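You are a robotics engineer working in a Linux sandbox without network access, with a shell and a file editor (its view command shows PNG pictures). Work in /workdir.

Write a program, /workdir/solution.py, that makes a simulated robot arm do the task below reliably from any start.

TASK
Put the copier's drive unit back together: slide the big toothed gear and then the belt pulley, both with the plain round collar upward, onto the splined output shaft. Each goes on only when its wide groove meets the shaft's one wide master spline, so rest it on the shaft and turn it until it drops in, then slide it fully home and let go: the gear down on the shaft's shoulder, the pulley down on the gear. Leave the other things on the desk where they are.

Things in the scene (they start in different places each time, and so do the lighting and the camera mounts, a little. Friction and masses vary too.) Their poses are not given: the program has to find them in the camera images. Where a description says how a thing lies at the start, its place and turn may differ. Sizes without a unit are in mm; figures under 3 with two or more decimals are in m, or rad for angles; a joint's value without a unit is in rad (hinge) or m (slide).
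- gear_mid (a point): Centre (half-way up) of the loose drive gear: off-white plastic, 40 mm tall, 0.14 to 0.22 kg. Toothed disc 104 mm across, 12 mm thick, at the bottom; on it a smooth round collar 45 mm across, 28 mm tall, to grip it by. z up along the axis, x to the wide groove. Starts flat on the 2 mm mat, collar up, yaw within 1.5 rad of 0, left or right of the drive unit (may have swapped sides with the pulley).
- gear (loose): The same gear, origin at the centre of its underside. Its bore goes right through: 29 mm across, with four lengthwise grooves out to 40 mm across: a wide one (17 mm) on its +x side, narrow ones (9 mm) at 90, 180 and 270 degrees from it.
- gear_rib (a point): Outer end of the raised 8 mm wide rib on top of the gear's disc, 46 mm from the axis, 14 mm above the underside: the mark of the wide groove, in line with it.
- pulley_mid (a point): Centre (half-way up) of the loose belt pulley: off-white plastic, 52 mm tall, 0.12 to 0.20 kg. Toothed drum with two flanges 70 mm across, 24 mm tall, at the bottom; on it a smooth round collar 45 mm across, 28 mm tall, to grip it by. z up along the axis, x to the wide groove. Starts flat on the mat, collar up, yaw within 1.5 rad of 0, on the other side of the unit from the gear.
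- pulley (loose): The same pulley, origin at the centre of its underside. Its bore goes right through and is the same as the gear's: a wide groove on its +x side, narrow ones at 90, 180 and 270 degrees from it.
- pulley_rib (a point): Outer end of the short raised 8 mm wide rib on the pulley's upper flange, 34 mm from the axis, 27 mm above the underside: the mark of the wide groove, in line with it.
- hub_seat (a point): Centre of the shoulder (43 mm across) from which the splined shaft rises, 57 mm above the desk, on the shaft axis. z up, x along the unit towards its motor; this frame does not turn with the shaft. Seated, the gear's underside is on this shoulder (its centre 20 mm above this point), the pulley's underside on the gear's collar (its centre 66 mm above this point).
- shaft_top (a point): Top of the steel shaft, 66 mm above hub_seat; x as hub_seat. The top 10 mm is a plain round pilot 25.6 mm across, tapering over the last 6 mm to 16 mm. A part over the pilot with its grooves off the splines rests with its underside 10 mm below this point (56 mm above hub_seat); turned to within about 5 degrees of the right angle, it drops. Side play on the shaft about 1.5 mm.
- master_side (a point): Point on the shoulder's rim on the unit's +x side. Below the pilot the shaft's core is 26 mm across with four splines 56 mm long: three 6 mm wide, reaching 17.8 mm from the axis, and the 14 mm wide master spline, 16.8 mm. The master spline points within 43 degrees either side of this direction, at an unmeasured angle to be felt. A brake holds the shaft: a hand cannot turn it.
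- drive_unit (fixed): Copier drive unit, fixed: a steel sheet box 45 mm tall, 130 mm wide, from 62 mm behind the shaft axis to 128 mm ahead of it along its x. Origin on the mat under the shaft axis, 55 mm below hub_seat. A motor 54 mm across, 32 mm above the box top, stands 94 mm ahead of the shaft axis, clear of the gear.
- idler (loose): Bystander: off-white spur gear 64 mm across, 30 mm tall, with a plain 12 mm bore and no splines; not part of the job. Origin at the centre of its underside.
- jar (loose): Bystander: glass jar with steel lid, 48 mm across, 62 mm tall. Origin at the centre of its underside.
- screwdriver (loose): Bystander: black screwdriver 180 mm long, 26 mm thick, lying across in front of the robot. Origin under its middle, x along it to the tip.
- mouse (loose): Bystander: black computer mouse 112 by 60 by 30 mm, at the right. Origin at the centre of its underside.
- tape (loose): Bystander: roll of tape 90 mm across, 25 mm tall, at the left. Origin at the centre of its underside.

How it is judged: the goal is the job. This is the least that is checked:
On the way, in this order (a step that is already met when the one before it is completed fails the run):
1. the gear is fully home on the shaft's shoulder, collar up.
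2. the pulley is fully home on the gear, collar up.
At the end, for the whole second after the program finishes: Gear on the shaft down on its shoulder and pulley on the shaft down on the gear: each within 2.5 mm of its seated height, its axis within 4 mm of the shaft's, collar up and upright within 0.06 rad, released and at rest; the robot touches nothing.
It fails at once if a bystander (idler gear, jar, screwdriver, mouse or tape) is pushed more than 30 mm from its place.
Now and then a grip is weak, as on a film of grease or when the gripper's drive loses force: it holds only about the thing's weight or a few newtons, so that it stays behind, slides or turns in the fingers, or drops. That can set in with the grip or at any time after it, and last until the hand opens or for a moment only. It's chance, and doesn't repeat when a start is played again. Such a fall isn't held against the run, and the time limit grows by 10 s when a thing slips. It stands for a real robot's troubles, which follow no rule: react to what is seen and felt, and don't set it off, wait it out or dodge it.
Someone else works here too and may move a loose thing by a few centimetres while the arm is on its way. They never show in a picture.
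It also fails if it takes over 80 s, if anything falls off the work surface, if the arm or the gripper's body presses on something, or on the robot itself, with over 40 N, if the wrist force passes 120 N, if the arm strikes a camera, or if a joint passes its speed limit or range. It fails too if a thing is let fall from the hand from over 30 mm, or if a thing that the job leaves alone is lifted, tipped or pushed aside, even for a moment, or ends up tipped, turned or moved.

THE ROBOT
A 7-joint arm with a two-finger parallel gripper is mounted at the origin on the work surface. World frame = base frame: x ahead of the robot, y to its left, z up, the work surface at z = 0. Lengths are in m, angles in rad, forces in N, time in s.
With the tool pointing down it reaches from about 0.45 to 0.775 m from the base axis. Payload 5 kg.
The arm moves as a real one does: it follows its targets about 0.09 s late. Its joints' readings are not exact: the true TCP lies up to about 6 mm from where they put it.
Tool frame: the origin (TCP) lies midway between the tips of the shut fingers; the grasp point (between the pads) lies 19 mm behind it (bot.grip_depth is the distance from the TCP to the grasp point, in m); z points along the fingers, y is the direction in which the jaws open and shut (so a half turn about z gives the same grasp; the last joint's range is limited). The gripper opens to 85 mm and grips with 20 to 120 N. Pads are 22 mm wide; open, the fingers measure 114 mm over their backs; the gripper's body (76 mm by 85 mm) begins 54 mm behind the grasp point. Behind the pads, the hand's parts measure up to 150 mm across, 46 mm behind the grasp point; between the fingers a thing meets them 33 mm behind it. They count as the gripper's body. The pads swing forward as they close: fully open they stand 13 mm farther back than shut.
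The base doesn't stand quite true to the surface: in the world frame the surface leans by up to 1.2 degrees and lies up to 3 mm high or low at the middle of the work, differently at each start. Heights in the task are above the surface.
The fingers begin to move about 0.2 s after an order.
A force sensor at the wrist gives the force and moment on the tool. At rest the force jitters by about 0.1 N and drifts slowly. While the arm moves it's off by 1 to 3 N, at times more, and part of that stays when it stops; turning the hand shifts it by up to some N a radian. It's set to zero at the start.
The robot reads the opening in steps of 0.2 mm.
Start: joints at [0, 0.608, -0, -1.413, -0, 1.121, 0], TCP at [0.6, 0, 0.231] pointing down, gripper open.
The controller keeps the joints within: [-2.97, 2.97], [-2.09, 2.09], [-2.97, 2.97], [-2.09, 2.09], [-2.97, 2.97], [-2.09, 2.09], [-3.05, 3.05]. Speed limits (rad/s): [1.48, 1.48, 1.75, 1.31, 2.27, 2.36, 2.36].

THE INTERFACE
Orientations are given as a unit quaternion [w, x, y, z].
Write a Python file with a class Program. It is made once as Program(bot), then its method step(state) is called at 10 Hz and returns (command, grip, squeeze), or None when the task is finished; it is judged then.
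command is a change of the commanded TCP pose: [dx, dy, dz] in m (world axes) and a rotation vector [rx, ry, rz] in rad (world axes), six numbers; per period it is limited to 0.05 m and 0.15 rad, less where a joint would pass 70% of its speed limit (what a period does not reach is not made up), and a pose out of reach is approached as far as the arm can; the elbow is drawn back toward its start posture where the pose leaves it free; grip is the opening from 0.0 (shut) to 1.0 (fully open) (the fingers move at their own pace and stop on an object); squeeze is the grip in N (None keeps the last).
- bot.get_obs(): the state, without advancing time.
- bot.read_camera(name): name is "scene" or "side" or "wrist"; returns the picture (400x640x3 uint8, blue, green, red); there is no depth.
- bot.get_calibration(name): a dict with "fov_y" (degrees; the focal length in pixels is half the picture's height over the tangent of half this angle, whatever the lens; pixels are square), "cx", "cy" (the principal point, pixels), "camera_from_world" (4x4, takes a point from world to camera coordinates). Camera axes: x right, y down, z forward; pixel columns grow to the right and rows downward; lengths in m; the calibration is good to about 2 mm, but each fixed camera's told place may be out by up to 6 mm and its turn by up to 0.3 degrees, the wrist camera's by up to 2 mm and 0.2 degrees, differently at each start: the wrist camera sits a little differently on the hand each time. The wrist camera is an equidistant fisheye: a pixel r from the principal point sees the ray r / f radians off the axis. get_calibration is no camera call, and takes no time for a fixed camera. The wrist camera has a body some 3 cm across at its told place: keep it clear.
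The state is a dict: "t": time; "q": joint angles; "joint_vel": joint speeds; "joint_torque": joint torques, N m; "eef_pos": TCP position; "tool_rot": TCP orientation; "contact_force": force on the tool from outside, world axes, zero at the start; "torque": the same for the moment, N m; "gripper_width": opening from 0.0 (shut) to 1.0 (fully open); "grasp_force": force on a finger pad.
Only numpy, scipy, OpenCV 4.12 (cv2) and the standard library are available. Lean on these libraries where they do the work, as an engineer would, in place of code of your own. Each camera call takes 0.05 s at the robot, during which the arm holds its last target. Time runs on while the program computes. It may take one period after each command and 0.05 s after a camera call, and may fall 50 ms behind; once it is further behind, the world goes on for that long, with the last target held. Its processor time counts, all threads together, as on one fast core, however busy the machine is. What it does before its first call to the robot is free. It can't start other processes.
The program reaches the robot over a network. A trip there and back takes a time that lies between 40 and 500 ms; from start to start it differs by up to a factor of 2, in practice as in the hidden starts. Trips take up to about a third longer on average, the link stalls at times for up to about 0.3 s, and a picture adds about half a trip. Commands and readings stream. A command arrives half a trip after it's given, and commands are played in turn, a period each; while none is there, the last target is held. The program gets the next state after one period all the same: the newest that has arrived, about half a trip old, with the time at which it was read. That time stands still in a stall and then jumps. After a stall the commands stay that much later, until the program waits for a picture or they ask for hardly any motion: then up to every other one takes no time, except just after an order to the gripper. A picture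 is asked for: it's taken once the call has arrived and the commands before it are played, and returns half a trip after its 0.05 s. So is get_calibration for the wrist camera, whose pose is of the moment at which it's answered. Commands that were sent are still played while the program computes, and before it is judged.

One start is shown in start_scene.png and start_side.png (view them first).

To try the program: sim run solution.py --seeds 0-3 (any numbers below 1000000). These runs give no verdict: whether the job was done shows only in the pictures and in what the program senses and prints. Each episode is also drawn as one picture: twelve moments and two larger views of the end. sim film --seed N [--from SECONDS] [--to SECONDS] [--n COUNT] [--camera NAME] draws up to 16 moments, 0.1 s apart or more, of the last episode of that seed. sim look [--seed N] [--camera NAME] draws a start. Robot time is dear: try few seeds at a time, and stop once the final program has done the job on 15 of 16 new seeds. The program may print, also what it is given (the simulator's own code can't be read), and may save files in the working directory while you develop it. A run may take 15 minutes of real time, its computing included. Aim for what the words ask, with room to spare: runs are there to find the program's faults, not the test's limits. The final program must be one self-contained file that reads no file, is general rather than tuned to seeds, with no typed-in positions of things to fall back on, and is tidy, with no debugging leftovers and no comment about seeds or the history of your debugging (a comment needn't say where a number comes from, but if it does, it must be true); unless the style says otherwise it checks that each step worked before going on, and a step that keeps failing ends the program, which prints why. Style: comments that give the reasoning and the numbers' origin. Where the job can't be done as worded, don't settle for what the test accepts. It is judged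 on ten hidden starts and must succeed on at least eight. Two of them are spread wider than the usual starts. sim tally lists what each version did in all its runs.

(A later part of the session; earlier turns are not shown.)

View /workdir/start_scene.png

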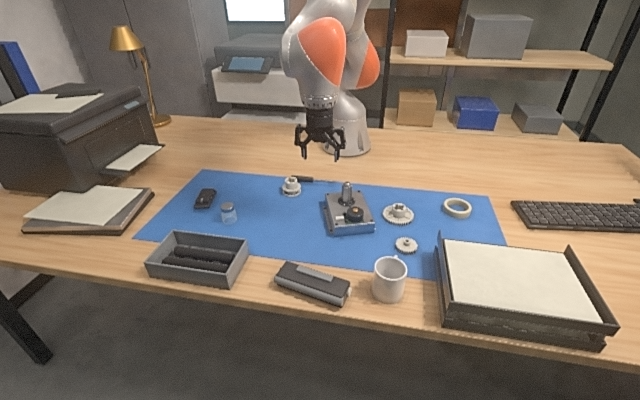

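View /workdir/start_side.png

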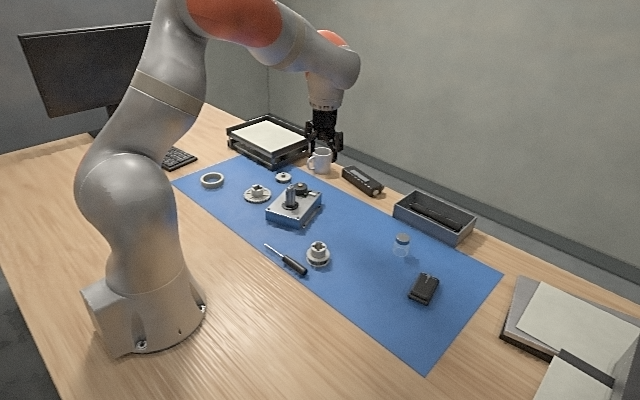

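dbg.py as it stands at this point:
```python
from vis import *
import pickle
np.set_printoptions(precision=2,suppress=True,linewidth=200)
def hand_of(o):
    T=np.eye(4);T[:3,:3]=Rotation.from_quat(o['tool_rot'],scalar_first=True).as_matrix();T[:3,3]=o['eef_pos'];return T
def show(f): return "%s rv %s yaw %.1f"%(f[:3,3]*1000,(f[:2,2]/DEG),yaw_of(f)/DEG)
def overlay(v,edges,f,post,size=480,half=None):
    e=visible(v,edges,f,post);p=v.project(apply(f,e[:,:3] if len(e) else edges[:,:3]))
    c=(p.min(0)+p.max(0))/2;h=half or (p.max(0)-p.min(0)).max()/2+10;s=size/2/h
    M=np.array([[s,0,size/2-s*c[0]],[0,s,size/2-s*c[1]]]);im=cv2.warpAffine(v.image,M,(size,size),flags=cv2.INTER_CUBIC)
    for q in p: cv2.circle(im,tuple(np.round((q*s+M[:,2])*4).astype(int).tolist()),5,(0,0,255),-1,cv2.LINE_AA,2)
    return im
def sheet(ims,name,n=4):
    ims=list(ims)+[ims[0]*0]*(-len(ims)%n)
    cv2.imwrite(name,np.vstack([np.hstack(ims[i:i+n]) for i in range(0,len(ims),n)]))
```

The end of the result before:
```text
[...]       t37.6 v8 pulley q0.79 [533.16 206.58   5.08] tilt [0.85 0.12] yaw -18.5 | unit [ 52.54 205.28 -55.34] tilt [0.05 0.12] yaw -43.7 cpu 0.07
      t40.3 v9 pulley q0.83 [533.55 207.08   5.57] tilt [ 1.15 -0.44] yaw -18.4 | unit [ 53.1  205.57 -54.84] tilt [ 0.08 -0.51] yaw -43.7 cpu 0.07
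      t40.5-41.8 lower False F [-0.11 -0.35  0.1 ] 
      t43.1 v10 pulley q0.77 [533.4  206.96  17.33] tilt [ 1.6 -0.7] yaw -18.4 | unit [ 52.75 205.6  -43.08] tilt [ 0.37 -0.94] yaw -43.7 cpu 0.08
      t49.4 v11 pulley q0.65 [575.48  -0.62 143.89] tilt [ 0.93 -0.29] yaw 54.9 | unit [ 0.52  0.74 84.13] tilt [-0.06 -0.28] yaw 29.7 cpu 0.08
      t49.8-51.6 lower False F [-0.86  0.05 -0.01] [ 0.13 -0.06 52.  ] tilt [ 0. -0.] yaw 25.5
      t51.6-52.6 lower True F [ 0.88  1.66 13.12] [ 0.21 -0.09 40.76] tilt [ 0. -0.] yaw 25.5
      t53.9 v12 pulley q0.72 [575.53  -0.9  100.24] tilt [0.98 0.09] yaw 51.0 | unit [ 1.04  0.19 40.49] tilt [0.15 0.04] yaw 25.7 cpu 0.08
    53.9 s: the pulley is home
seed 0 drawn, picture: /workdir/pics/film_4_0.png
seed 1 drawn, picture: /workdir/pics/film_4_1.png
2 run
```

View /workdir/pics/film_4_0.png

```bash
cd /workdir; cat > t.py <<'E'
from dbg import *
import sys
d=pickle.load(open('data/r_1799215284692.pkl','rb'))
for st,tg,b,h in d['log']:
    if st['t']<32: print(round(st['t'],1),tg[:3,3]*1000,round(yaw_of(tg)/DEG,1),difference(hand_of(st),tg)[[0,1,2,5]]*[1000,1000,1000,57.3],abs(st['joint_vel']).max().round(3),abs(st['joint_vel']).argmax(),round(st['gripper_width']*85,1))
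ims=[]
for f in ('1799215284692','1799215284695'):
  d=pickle.load(open('data/r_%s.pkl'%f,'rb'))
  for i,n,(q,fr) in d['fits']:
    if i in (7,12):
        p=GEAR if n=='gear' else PULLEY; ims.append(overlay(View(*d['views'][i][:5]),p.edges,fr,p.post,600))
sheet(ims,'a.png',3)
E
python3 t.py | sed 's/  */ /g' | awk 'NR%2==0'
```

View /workdir/a.png

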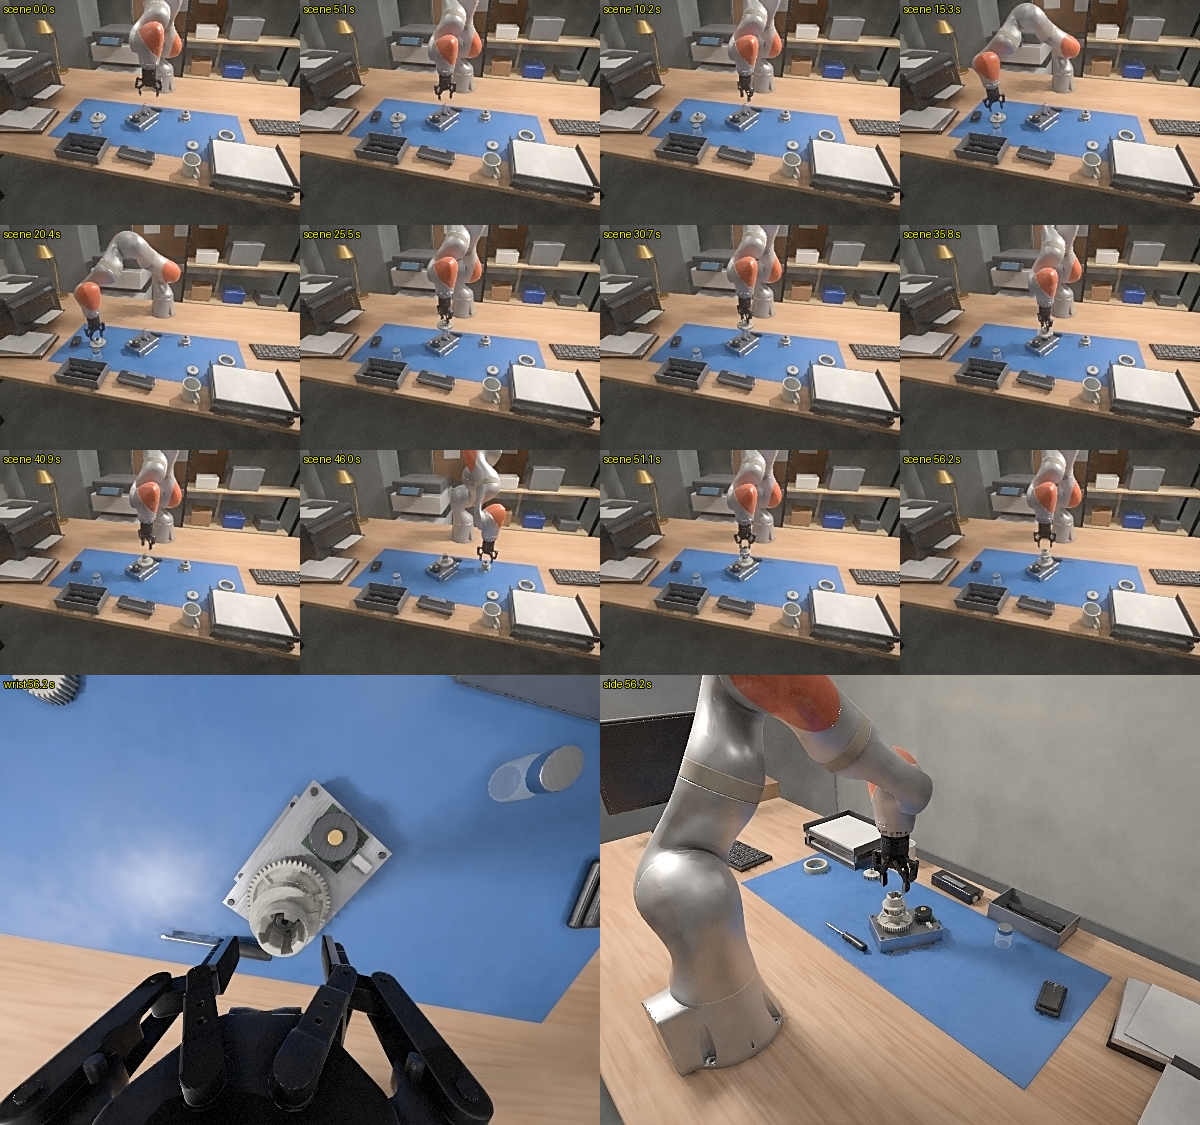

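```text
0.1 [592.21 0. 256.91] -0.0 [-7.62 -0. 25.3 -0. ] 0.038 5 85.1
0.3 [577.78 0. 304.42] -0.0 [-16.14 -0.01 53.66 -0. ] 0.316 5 80.6
0.5 [570. 0. 330.] 0.0 [-11.9 -0. 39.11 -0. ] 0.392 5 63.0
0.7 [570. 0. 330.] 0.0 [-1.76 0.01 4.85 0. ] 0.174 5 63.0
0.9 [567.21 -1.76 322.49] 1.7 [-2.83 -1.76 -7.53 1.72] 0.006 5 63.0
1.5 [549.47 -12.99 274.71] 12.7 [-18.43 -11.57 -49.15 11.22] 0.464 6 63.0
1.7 [525.65 -28.07 210.54] 27.4 [-27.82 -17.21 -73.5 16.83] 1.158 6 63.0
1.9 [507.9 -39.3 162.75] 38.4 [-22.4 -13.68 -58.88 13.59] 1.275 6 63.0
2.1 [505.12 -41.07 155.24] 40.1 [ -5.54 -3.35 -14.83 3.5 ] 0.713 6 63.0
2.3 [505.12 -41.07 155.24] 40.1 [ 0.05 -0.05 -0.18 0.1 ] 0.053 6 63.0
2.5 [505.12 -41.07 155.24] 40.1 [0. 0. 0. 0.] 0.035 2 63.0
2.7 [505.12 -41.07 155.24] 40.1 [ 0. -0. -0. -0.] 0.031 2 63.0
2.9 [505.12 -41.07 155.24] 40.1 [ 0. 0. 0. -0.] 0.029 2 63.0
3.1 [505.12 -41.07 155.24] 40.1 [ 0. -0. 0. -0.] 0.027 2 63.0
3.3 [505.12 -41.07 155.24] 40.1 [ 0. -0. 0. 0.] 0.028 2 63.0
3.5 [505.12 -41.07 155.24] 40.1 [ 0. -0. 0. 0.] 0.025 2 63.0
3.7 [505.12 -41.07 155.24] 40.1 [ 0. 0. 0. -0.] 0.023 2 63.0
3.9 [505.12 -41.07 155.24] 40.1 [ 0. -0. 0. 0.] 0.02 2 63.0
4.1 [505.12 -41.07 155.24] 40.1 [ 0. 0. 0. -0.] 0.019 2 63.0
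4.3 [505.12 -41.07 155.24] 40.1 [ 0. -0. 0. -0.] 0.017 2 63.0
4.5 [505.12 -41.07 155.24] 40.1 [ 0. 0. 0. -0.] 0.02 2 63.0
4.8 [505.12 -41.07 155.24] 36.2 [ 0. 0. 0. -3.84] 0.044 6 63.0
5.0 [505.12 -41.07 155.24] 26.0 [ 0.01 0.02 0.01 -10.9 ] 0.42 6 63.0
5.2 [505.12 -41.07 155.24] 11.9 [ 0.02 0.01 0.02 -16.09] 0.878 6 63.0
5.4 [505.12 -41.07 155.24] -4.0 [ 0.03 0.01 0.03 -18.45] 1.14 6 63.0
5.6 [505.12 -41.07 155.24] -19.3 [ 0.03 0. 0.03 -18.12] 1.226 6 63.0
5.8 [505.12 -41.07 155.24] -31.8 [ 0.02 -0.01 0.02 -15.11] 1.136 6 63.0
6.0 [505.12 -41.07 155.24] -39.1 [ 0.01 -0.01 0.01 -9.89] 0.894 6 63.0
6.2 [505.12 -41.07 155.24] -40.1 [ 0. -0.02 0.01 -2.16] 0.434 6 63.0
6.4 [505.12 -41.07 155.24] -40.1 [ 0. -0.01 0.01 -0.06] 0.073 2 63.0
6.6 [505.12 -41.07 155.24] -40.1 [ 0. 0. 0. -0.] 0.072 2 63.0
6.8 [505.12 -41.07 155.24] -40.1 [0. 0. 0. 0.] 0.07 2 63.0
7.0 [505.12 -41.07 155.24] -40.1 [ 0. 0. 0. -0.] 0.066 2 63.0
7.2 [505.12 -41.07 155.24] -40.1 [ 0. 0. 0. -0.] 0.06 2 63.0
7.4 [505.12 -41.07 155.24] -40.1 [ 0. 0. 0. -0.] 0.055 2 63.0
7.6 [505.12 -41.07 155.24] -40.1 [ 0. -0. 0. -0.] 0.05 2 63.0
7.8 [505.12 -41.07 155.24] -40.1 [ 0. 0. 0. -0.] 0.049 2 63.0
8.0 [505.12 -41.07 155.24] -40.1 [0. 0. 0. 0.] 0.047 2 63.0
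8.2 [505.12 -41.07 155.24] -40.1 [ 0. 0. 0. -0.] 0.038 2 63.0
8.4 [505.12 -41.07 155.24] -40.1 [ 0. 0. 0. -0.] 0.038 2 63.0
8.6 [505.12 -41.07 155.24] -40.1 [ 0. 0. 0. -0.] 0.038 2 63.0
8.8 [505.12 -41.07 155.24] -40.1 [0. 0. 0. 0.] 0.032 2 63.0
9.0 [505.12 -41.07 155.24] -40.1 [ 0. -0. 0. -0.] 0.03 2 63.0
9.2 [505.12 -41.07 155.24] -40.1 [0. 0. 0. 0.] 0.029 2 63.0
9.4 [505.12 -41.07 155.24] -40.1 [ 0. 0. 0. -0.] 0.028 2 63.0
9.6 [505.12 -41.07 155.24] -40.1 [ 0. -0. 0. -0.] 0.023 2 63.0
9.8 [505.12 -41.07 155.24] -40.1 [ 0. 0. 0. -0.] 0.024 2 63.0
10.0 [505.12 -41.07 155.24] -40.1 [ 0. -0. 0. -0.] 0.021 2 63.0
10.2 [505.12 -41.07 155.24] -40.1 [ 0. -0. 0. -0.] 0.021 2 63.0
10.4 [505.12 -41.07 155.24] -40.1 [ 0. 0. -0. -0.] 0.017 2 63.0
10.6 [505.12 -41.07 155.24] -40.1 [ 0. 0. 0. -0.] 0.02 2 63.0
10.8 [505.12 -41.07 155.24] -40.1 [0. 0. 0. 0.] 0.016 2 63.0
11.4 [505.11 -41.19 164.92] -40.1 [ 0.05 -0.13 9.54 -0. ] 0.02 5 63.0
11.7 [506.05 -45.83 168.25] -39.5 [ 0.96 -4.66 5.1 0.58] 0.113 5 63.0
11.8 [512.74 -78.41 167.83] -35.4 [ 6.77 -33.47 -0.38 4.21] 0.274 6 63.0
12.0 [ 523.95 -133.03 167.13] -28.4 [ 12.41 -61.45 -0.81 7.75] 0.793 6 63.0
12.2 [ 537.42 -198.66 166.29] -20.1 [ 14.69 -73.57 -0.98 9.3 ] 1.127 6 63.0
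12.4 [ 550.9 -264.3 165.45] -11.7 [ 15.39 -77.48 -1.05 9.81] 1.176 6 63.0
12.7 [ 562.11 -318.91 164.76] -4.7 [ 13.11 -66.19 -0.91 8.41] 1.075 6 63.0
12.8 [ 568.8 -351.5 164.34] -0.6 [ 8.29 -41.73 -0.56 5.33] 0.801 6 63.0
13.1 [ 569.74 -356.09 164.28] -0.0 [ 1.94 -9.37 -0.13 1.25] 0.383 6 63.0
13.2 [ 569.74 -356.09 164.28] -0.0 [ 0.08 -0.11 0.08 0.04] 0.031 6 63.0
13.4 [ 569.74 -356.09 164.28] -0.0 [0. 0. 0.01 0. ] 0.028 2 63.0
13.7 [ 569.74 -356.09 164.28] -0.0 [-0. 0. -0. -0.] 0.026 2 63.0
13.8 [ 569.74 -356.09 164.28] -0.0 [ 0. 0. 0. -0.] 0.024 2 63.0
14.0 [ 569.74 -356.09 164.28] -0.0 [ 0. 0. 0. -0.] 0.022 2 63.0
14.2 [ 569.81 -356.04 161.54] 1.3 [ 0.07 0.05 -2.74 1.34] 0.015 2 63.0
14.6 [ 570.3 -355.66 142.78] 10.5 [ 0.44 0.44 -19.29 9.37] 0.317 6 63.0
14.8 [ 571.07 -355.06 113.4 ] 24.9 [ 0.76 0.73 -32.26 15.7 ] 0.897 6 63.0
15.0 [ 571.9 -354.43 81.9 ] 40.3 [ 0.94 0.88 -38.1 18.6 ] 1.138 6 63.0
15.2 [ 572.55 -353.92 56.76] 52.6 [ 0.82 0.7 -30.6 14.99] 1.141 6 63.0
15.4 [ 572.82 -353.71 46.5 ] 57.6 [ 0.44 0.31 -14.33 7.07] 0.812 6 63.0
15.6 [ 572.82 -353.71 46.5 ] 57.6 [ 0.15 -0.04 -1.05 0.63] 0.232 6 63.0
15.8 [ 572.82 -353.71 46.5 ] 57.6 [ 0.02 -0.01 0.02 0.01] 0.074 4 63.0
16.0 [ 572.82 -353.71 46.5 ] 57.6 [ 0. -0. 0. -0.] 0.069 4 63.0
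16.2 [ 572.82 -353.71 46.5 ] 57.6 [ 0. -0. 0. -0.] 0.066 4 63.0
16.4 [ 572.82 -353.71 46.5 ] 57.6 [ 0. -0. 0. -0.] 0.06 4 63.0
16.6 [ 572.82 -353.71 46.5 ] 57.6 [-0. -0. 0. -0.] 0.034 4 63.0
16.8 [ 572.82 -353.71 46.5 ] 57.6 [0. 0. 0. 0.] 0.052 4 63.0
17.0 [ 572.82 -353.71 46.5 ] 57.6 [ 0. -0. 0. -0.] 0.047 4 63.0
17.2 [ 572.82 -353.71 46.5 ] 57.6 [ 0. 0. 0. -0.] 0.048 4 63.0
17.4 [ 572.82 -353.71 46.5 ] 57.6 [ 0. -0. 0. -0.] 0.042 4 63.0
17.6 [ 572.82 -353.71 46.5 ] 57.6 [ 0. -0. 0. -0.] 0.039 4 63.0
17.8 [ 572.82 -353.71 46.5 ] 57.6 [ 0. 0. 0. -0.] 0.034 2 63.0
18.0 [ 572.82 -353.71 46.5 ] 57.6 [ 0. -0. 0. -0.] 0.032 4 63.0
18.2 [ 572.82 -353.71 46.5 ] 57.6 [ 0. -0. 0. -0.] 0.032 4 63.0
18.4 [ 572.82 -353.71 46.5 ] 57.6 [ 0. 0. -0. -0.] 0.027 4 63.0
18.6 [ 572.82 -353.71 46.5 ] 57.6 [ 0. 0. 0. -0.] 0.026 4 63.0
18.8 [ 572.82 -353.71 46.5 ] 57.6 [0. 0. 0. 0.] 0.022 4 63.0
19.0 [ 572.82 -353.71 46.5 ] 57.6 [ 0. -0. 0. -0.] 0.021 4 63.0
19.2 [ 572.82 -353.71 46.5 ] 57.6 [ 0. -0. 0. -0.] 0.021 4 63.0
19.4 [ 572.82 -353.71 46.5 ] 57.6 [ 0. -0. 0. -0.] 0.02 2 63.0
19.6 [ 572.82 -353.71 46.5 ] 57.6 [ 0. -0. 0. -0.] 0.016 2 63.0
19.8 [ 573.09 -354.09 43.7 ] 57.6 [ 0.27 -0.37 -2.8 0.02] 0.014 4 63.0
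20.2 [ 573.36 -354.46 40.89] 57.6 [ 0.29 -0.43 -3.53 0.03] 0.064 5 63.0
20.4 [ 573.36 -354.44 37.31] 57.6 [ 0.03 -0.01 -3.5 0. ] 0.018 5 63.0
20.6 [ 573.36 -354.42 34.05] 57.6 [ 0.01 0.02 -3.5 -0. ] 0.023 5 63.0
20.8 [ 573.36 -354.39 30.94] 57.6 [ 0. 0.02 -3.5 -0. ] 0.023 5 63.0
21.0 [ 573.35 -354.37 27.86] 57.6 [ 0. 0.03 -3.5 0. ] 0.025 1 63.0
21.2 [ 573.35 -354.37 26.89] 57.6 [ 0.01 0.01 -1.41 -0. ] 0.022 1 63.0
21.4 [ 573.35 -354.37 26.89] 57.6 [ 0.02 -0.01 -0. -0. ] 0.009 4 63.0
21.6 [ 573.35 -354.37 26.89] 57.6 [ 0. -0. 0. -0.] 0.012 4 63.0
21.8 [ 573.36 -354.41 32.89] 57.6 [-0.02 -0.03 5.95 0. ] 0.024 1 43.1
22.0 [ 573.36 -354.45 38.89] 57.6 [ 0.16 -0.16 8.11 -0. ] 0.088 1 42.8
22.1 [ 573.36 -354.45 38.89] 57.6 [ 0.03 -0.03 1.94 -0. ] 0.068 1 42.8
22.4 [ 573.36 -354.54 45.95] 57.6 [ 0.05 -0.13 7.14 -0. ] 0.005 4 42.8
22.9 [ 573.33 -355.1 89.06] 57.6 [ 0.22 -0.73 44.62 -0. ] 0.152 5 42.8
23.1 [ 573.3 -355.77 141.08] 57.6 [ 0.05 -0.8 58.7 0. ] 0.392 5 42.8
23.2 [ 573.29 -356.09 166.35] 57.6 [-0.17 -0.31 32.32 0. ] 0.389 5 42.8
23.4 [ 570.97 -345.34 166.49] 54.3 [-2.49 10.69 2.89 -3.28] 0.103 5 42.8
23.6 [ 564.76 -316.53 166.85] 45.5 [-6.7 31.44 0.52 -9.58] 0.501 6 42.8
23.8 [ 555.76 -274.81 167.39] 32.7 [-11.63 53.93 0.82 -16.51] 0.9 6 42.8
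24.1 [ 545.1 -225.35 168.02] 17.5 [-12.47 57.05 0.82 -17.52] 1.338 6 42.8
24.1 [ 533.87 -173.31 168.68] 1.5 [-23.29 107.22 1.46 -32.92] 1.358 6 42.8
24.4 [ 523.21 -123.85 169.31] -13.6 [-24.43 113.84 1.6 -34.65] 1.351 6 42.8
24.6 [514.21 -82.13 169.85] -26.4 [-22.78 104.51 1.41 -32.13] 1.612 6 42.8
24.9 [508. -53.32 170.21] -35.3 [-18.12 82.9 1.1 -25.52] 1.578 6 42.8
25.1 [505.68 -42.57 170.35] -38.6 [-10.87 49.69 0.68 -15.33] 1.342 6 42.8
25.2 [505.68 -42.57 170.35] -38.6 [-3.78 17.28 0.27 -5.39] 0.9 6 42.8
25.4 [505.68 -42.57 170.35] -38.6 [-0.36 1.56 0.06 -0.58] 0.278 6 42.8
25.6 [505.68 -42.57 170.35] -38.6 [ 0.05 -0.02 0.06 -0.01] 0.087 2 42.8
25.9 [505.68 -42.57 170.35] -38.6 [ 0.06 -0.01 0.06 -0. ] 0.081 2 42.8
26.1 [505.68 -42.57 170.35] -38.6 [ 0.06 -0.01 0.06 -0. ] 0.076 2 42.8
26.2 [505.68 -42.57 170.35] -38.6 [ 0.06 -0. 0.06 0. ] 0.071 2 42.8
26.4 [505.68 -42.57 170.35] -38.6 [ 0.06 -0.01 0.06 -0. ] 0.063 2 42.8
26.6 [505.68 -42.57 170.35] -38.6 [ 0.06 -0.01 0.06 -0. ] 0.064 2 42.8
26.9 [505.68 -42.57 170.35] -38.6 [ 0.06 -0.01 0.06 -0. ] 0.058 2 42.8
26.9 [505.68 -42.57 170.35] -38.6 [ 0.06 -0.01 0.06 -0. ] 0.058 2 42.8
27.2 [505.68 -42.57 170.35] -38.6 [ 0.06 -0.01 0.06 -0. ] 0.05 2 42.8
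27.4 [505.68 -42.57 170.35] -38.6 [ 0.06 -0.01 0.06 -0. ] 0.045 2 42.8
27.6 [505.68 -42.57 170.35] -38.6 [ 0.06 -0.01 0.06 -0. ] 0.045 2 42.8
27.9 [505.68 -42.57 170.35] -38.6 [ 0.06 -0.01 0.06 -0. ] 0.039 2 42.8
28.1 [505.68 -42.57 170.35] -38.6 [ 0.06 -0.01 0.06 -0. ] 0.037 2 42.8
28.2 [505.68 -42.57 170.35] -38.6 [ 0.06 -0.01 0.06 -0. ] 0.037 2 42.8
28.4 [505.68 -42.57 170.35] -38.6 [ 0.06 -0.01 0.06 -0. ] 0.031 2 42.8
28.4 [505.68 -42.57 170.35] -38.6 [ 0.06 -0.01 0.06 -0. ] 0.031 2 42.8
28.9 [505.68 -42.57 170.35] -38.6 [ 0.06 -0.01 0.06 -0. ] 0.03 2 42.8
29.1 [505.68 -42.57 170.35] -38.6 [ 0.06 -0.01 0.06 -0. ] 0.025 2 42.8
29.2 [505.68 -42.57 170.35] -38.6 [ 0.06 -0. 0.06 -0. ] 0.025 2 42.8
29.4 [505.68 -42.57 170.35] -38.6 [ 0.06 -0.01 0.06 -0. ] 0.022 2 42.8
29.6 [505.68 -42.57 170.35] -38.6 [ 0.06 -0.01 0.06 -0. ] 0.021 2 42.8
29.9 [505.68 -42.57 170.35] -38.6 [ 0.06 -0.01 0.06 -0. ] 0.019 2 42.8
30.1 [505.68 -42.57 170.35] -38.6 [ 0.06 -0.01 0.06 0. ] 0.018 2 42.8
30.1 [505.68 -42.57 170.35] -38.6 [ 0.06 -0.01 0.06 -0. ] 0.018 2 42.8
30.4 [505.68 -42.57 170.35] -38.6 [ 0.06 -0.01 0.06 -0. ] 0.019 2 42.8
30.6 [505.74 -42.55 165.93] -38.6 [ 0.12 0.01 -4.37 0.01] 0.014 2 42.8
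31.2 [505.92 -42.5 153.29] -38.5 [ 0.15 0.07 -13.97 0.05] 0.126 5 42.8
31.4 [505.93 -42.49 151.47] -38.5 [ 0.16 -0.03 -3.5 0. ] 0.098 5 42.8
31.6 [505.96 -42.49 148.51] -38.5 [ 0.07 -0. -3.5 -0. ] 0.038 5 42.8
31.8 [505.99 -42.49 145.29] -38.5 [ 0.09 -0.01 -3.5 -0. ] 0.031 5 42.8
```

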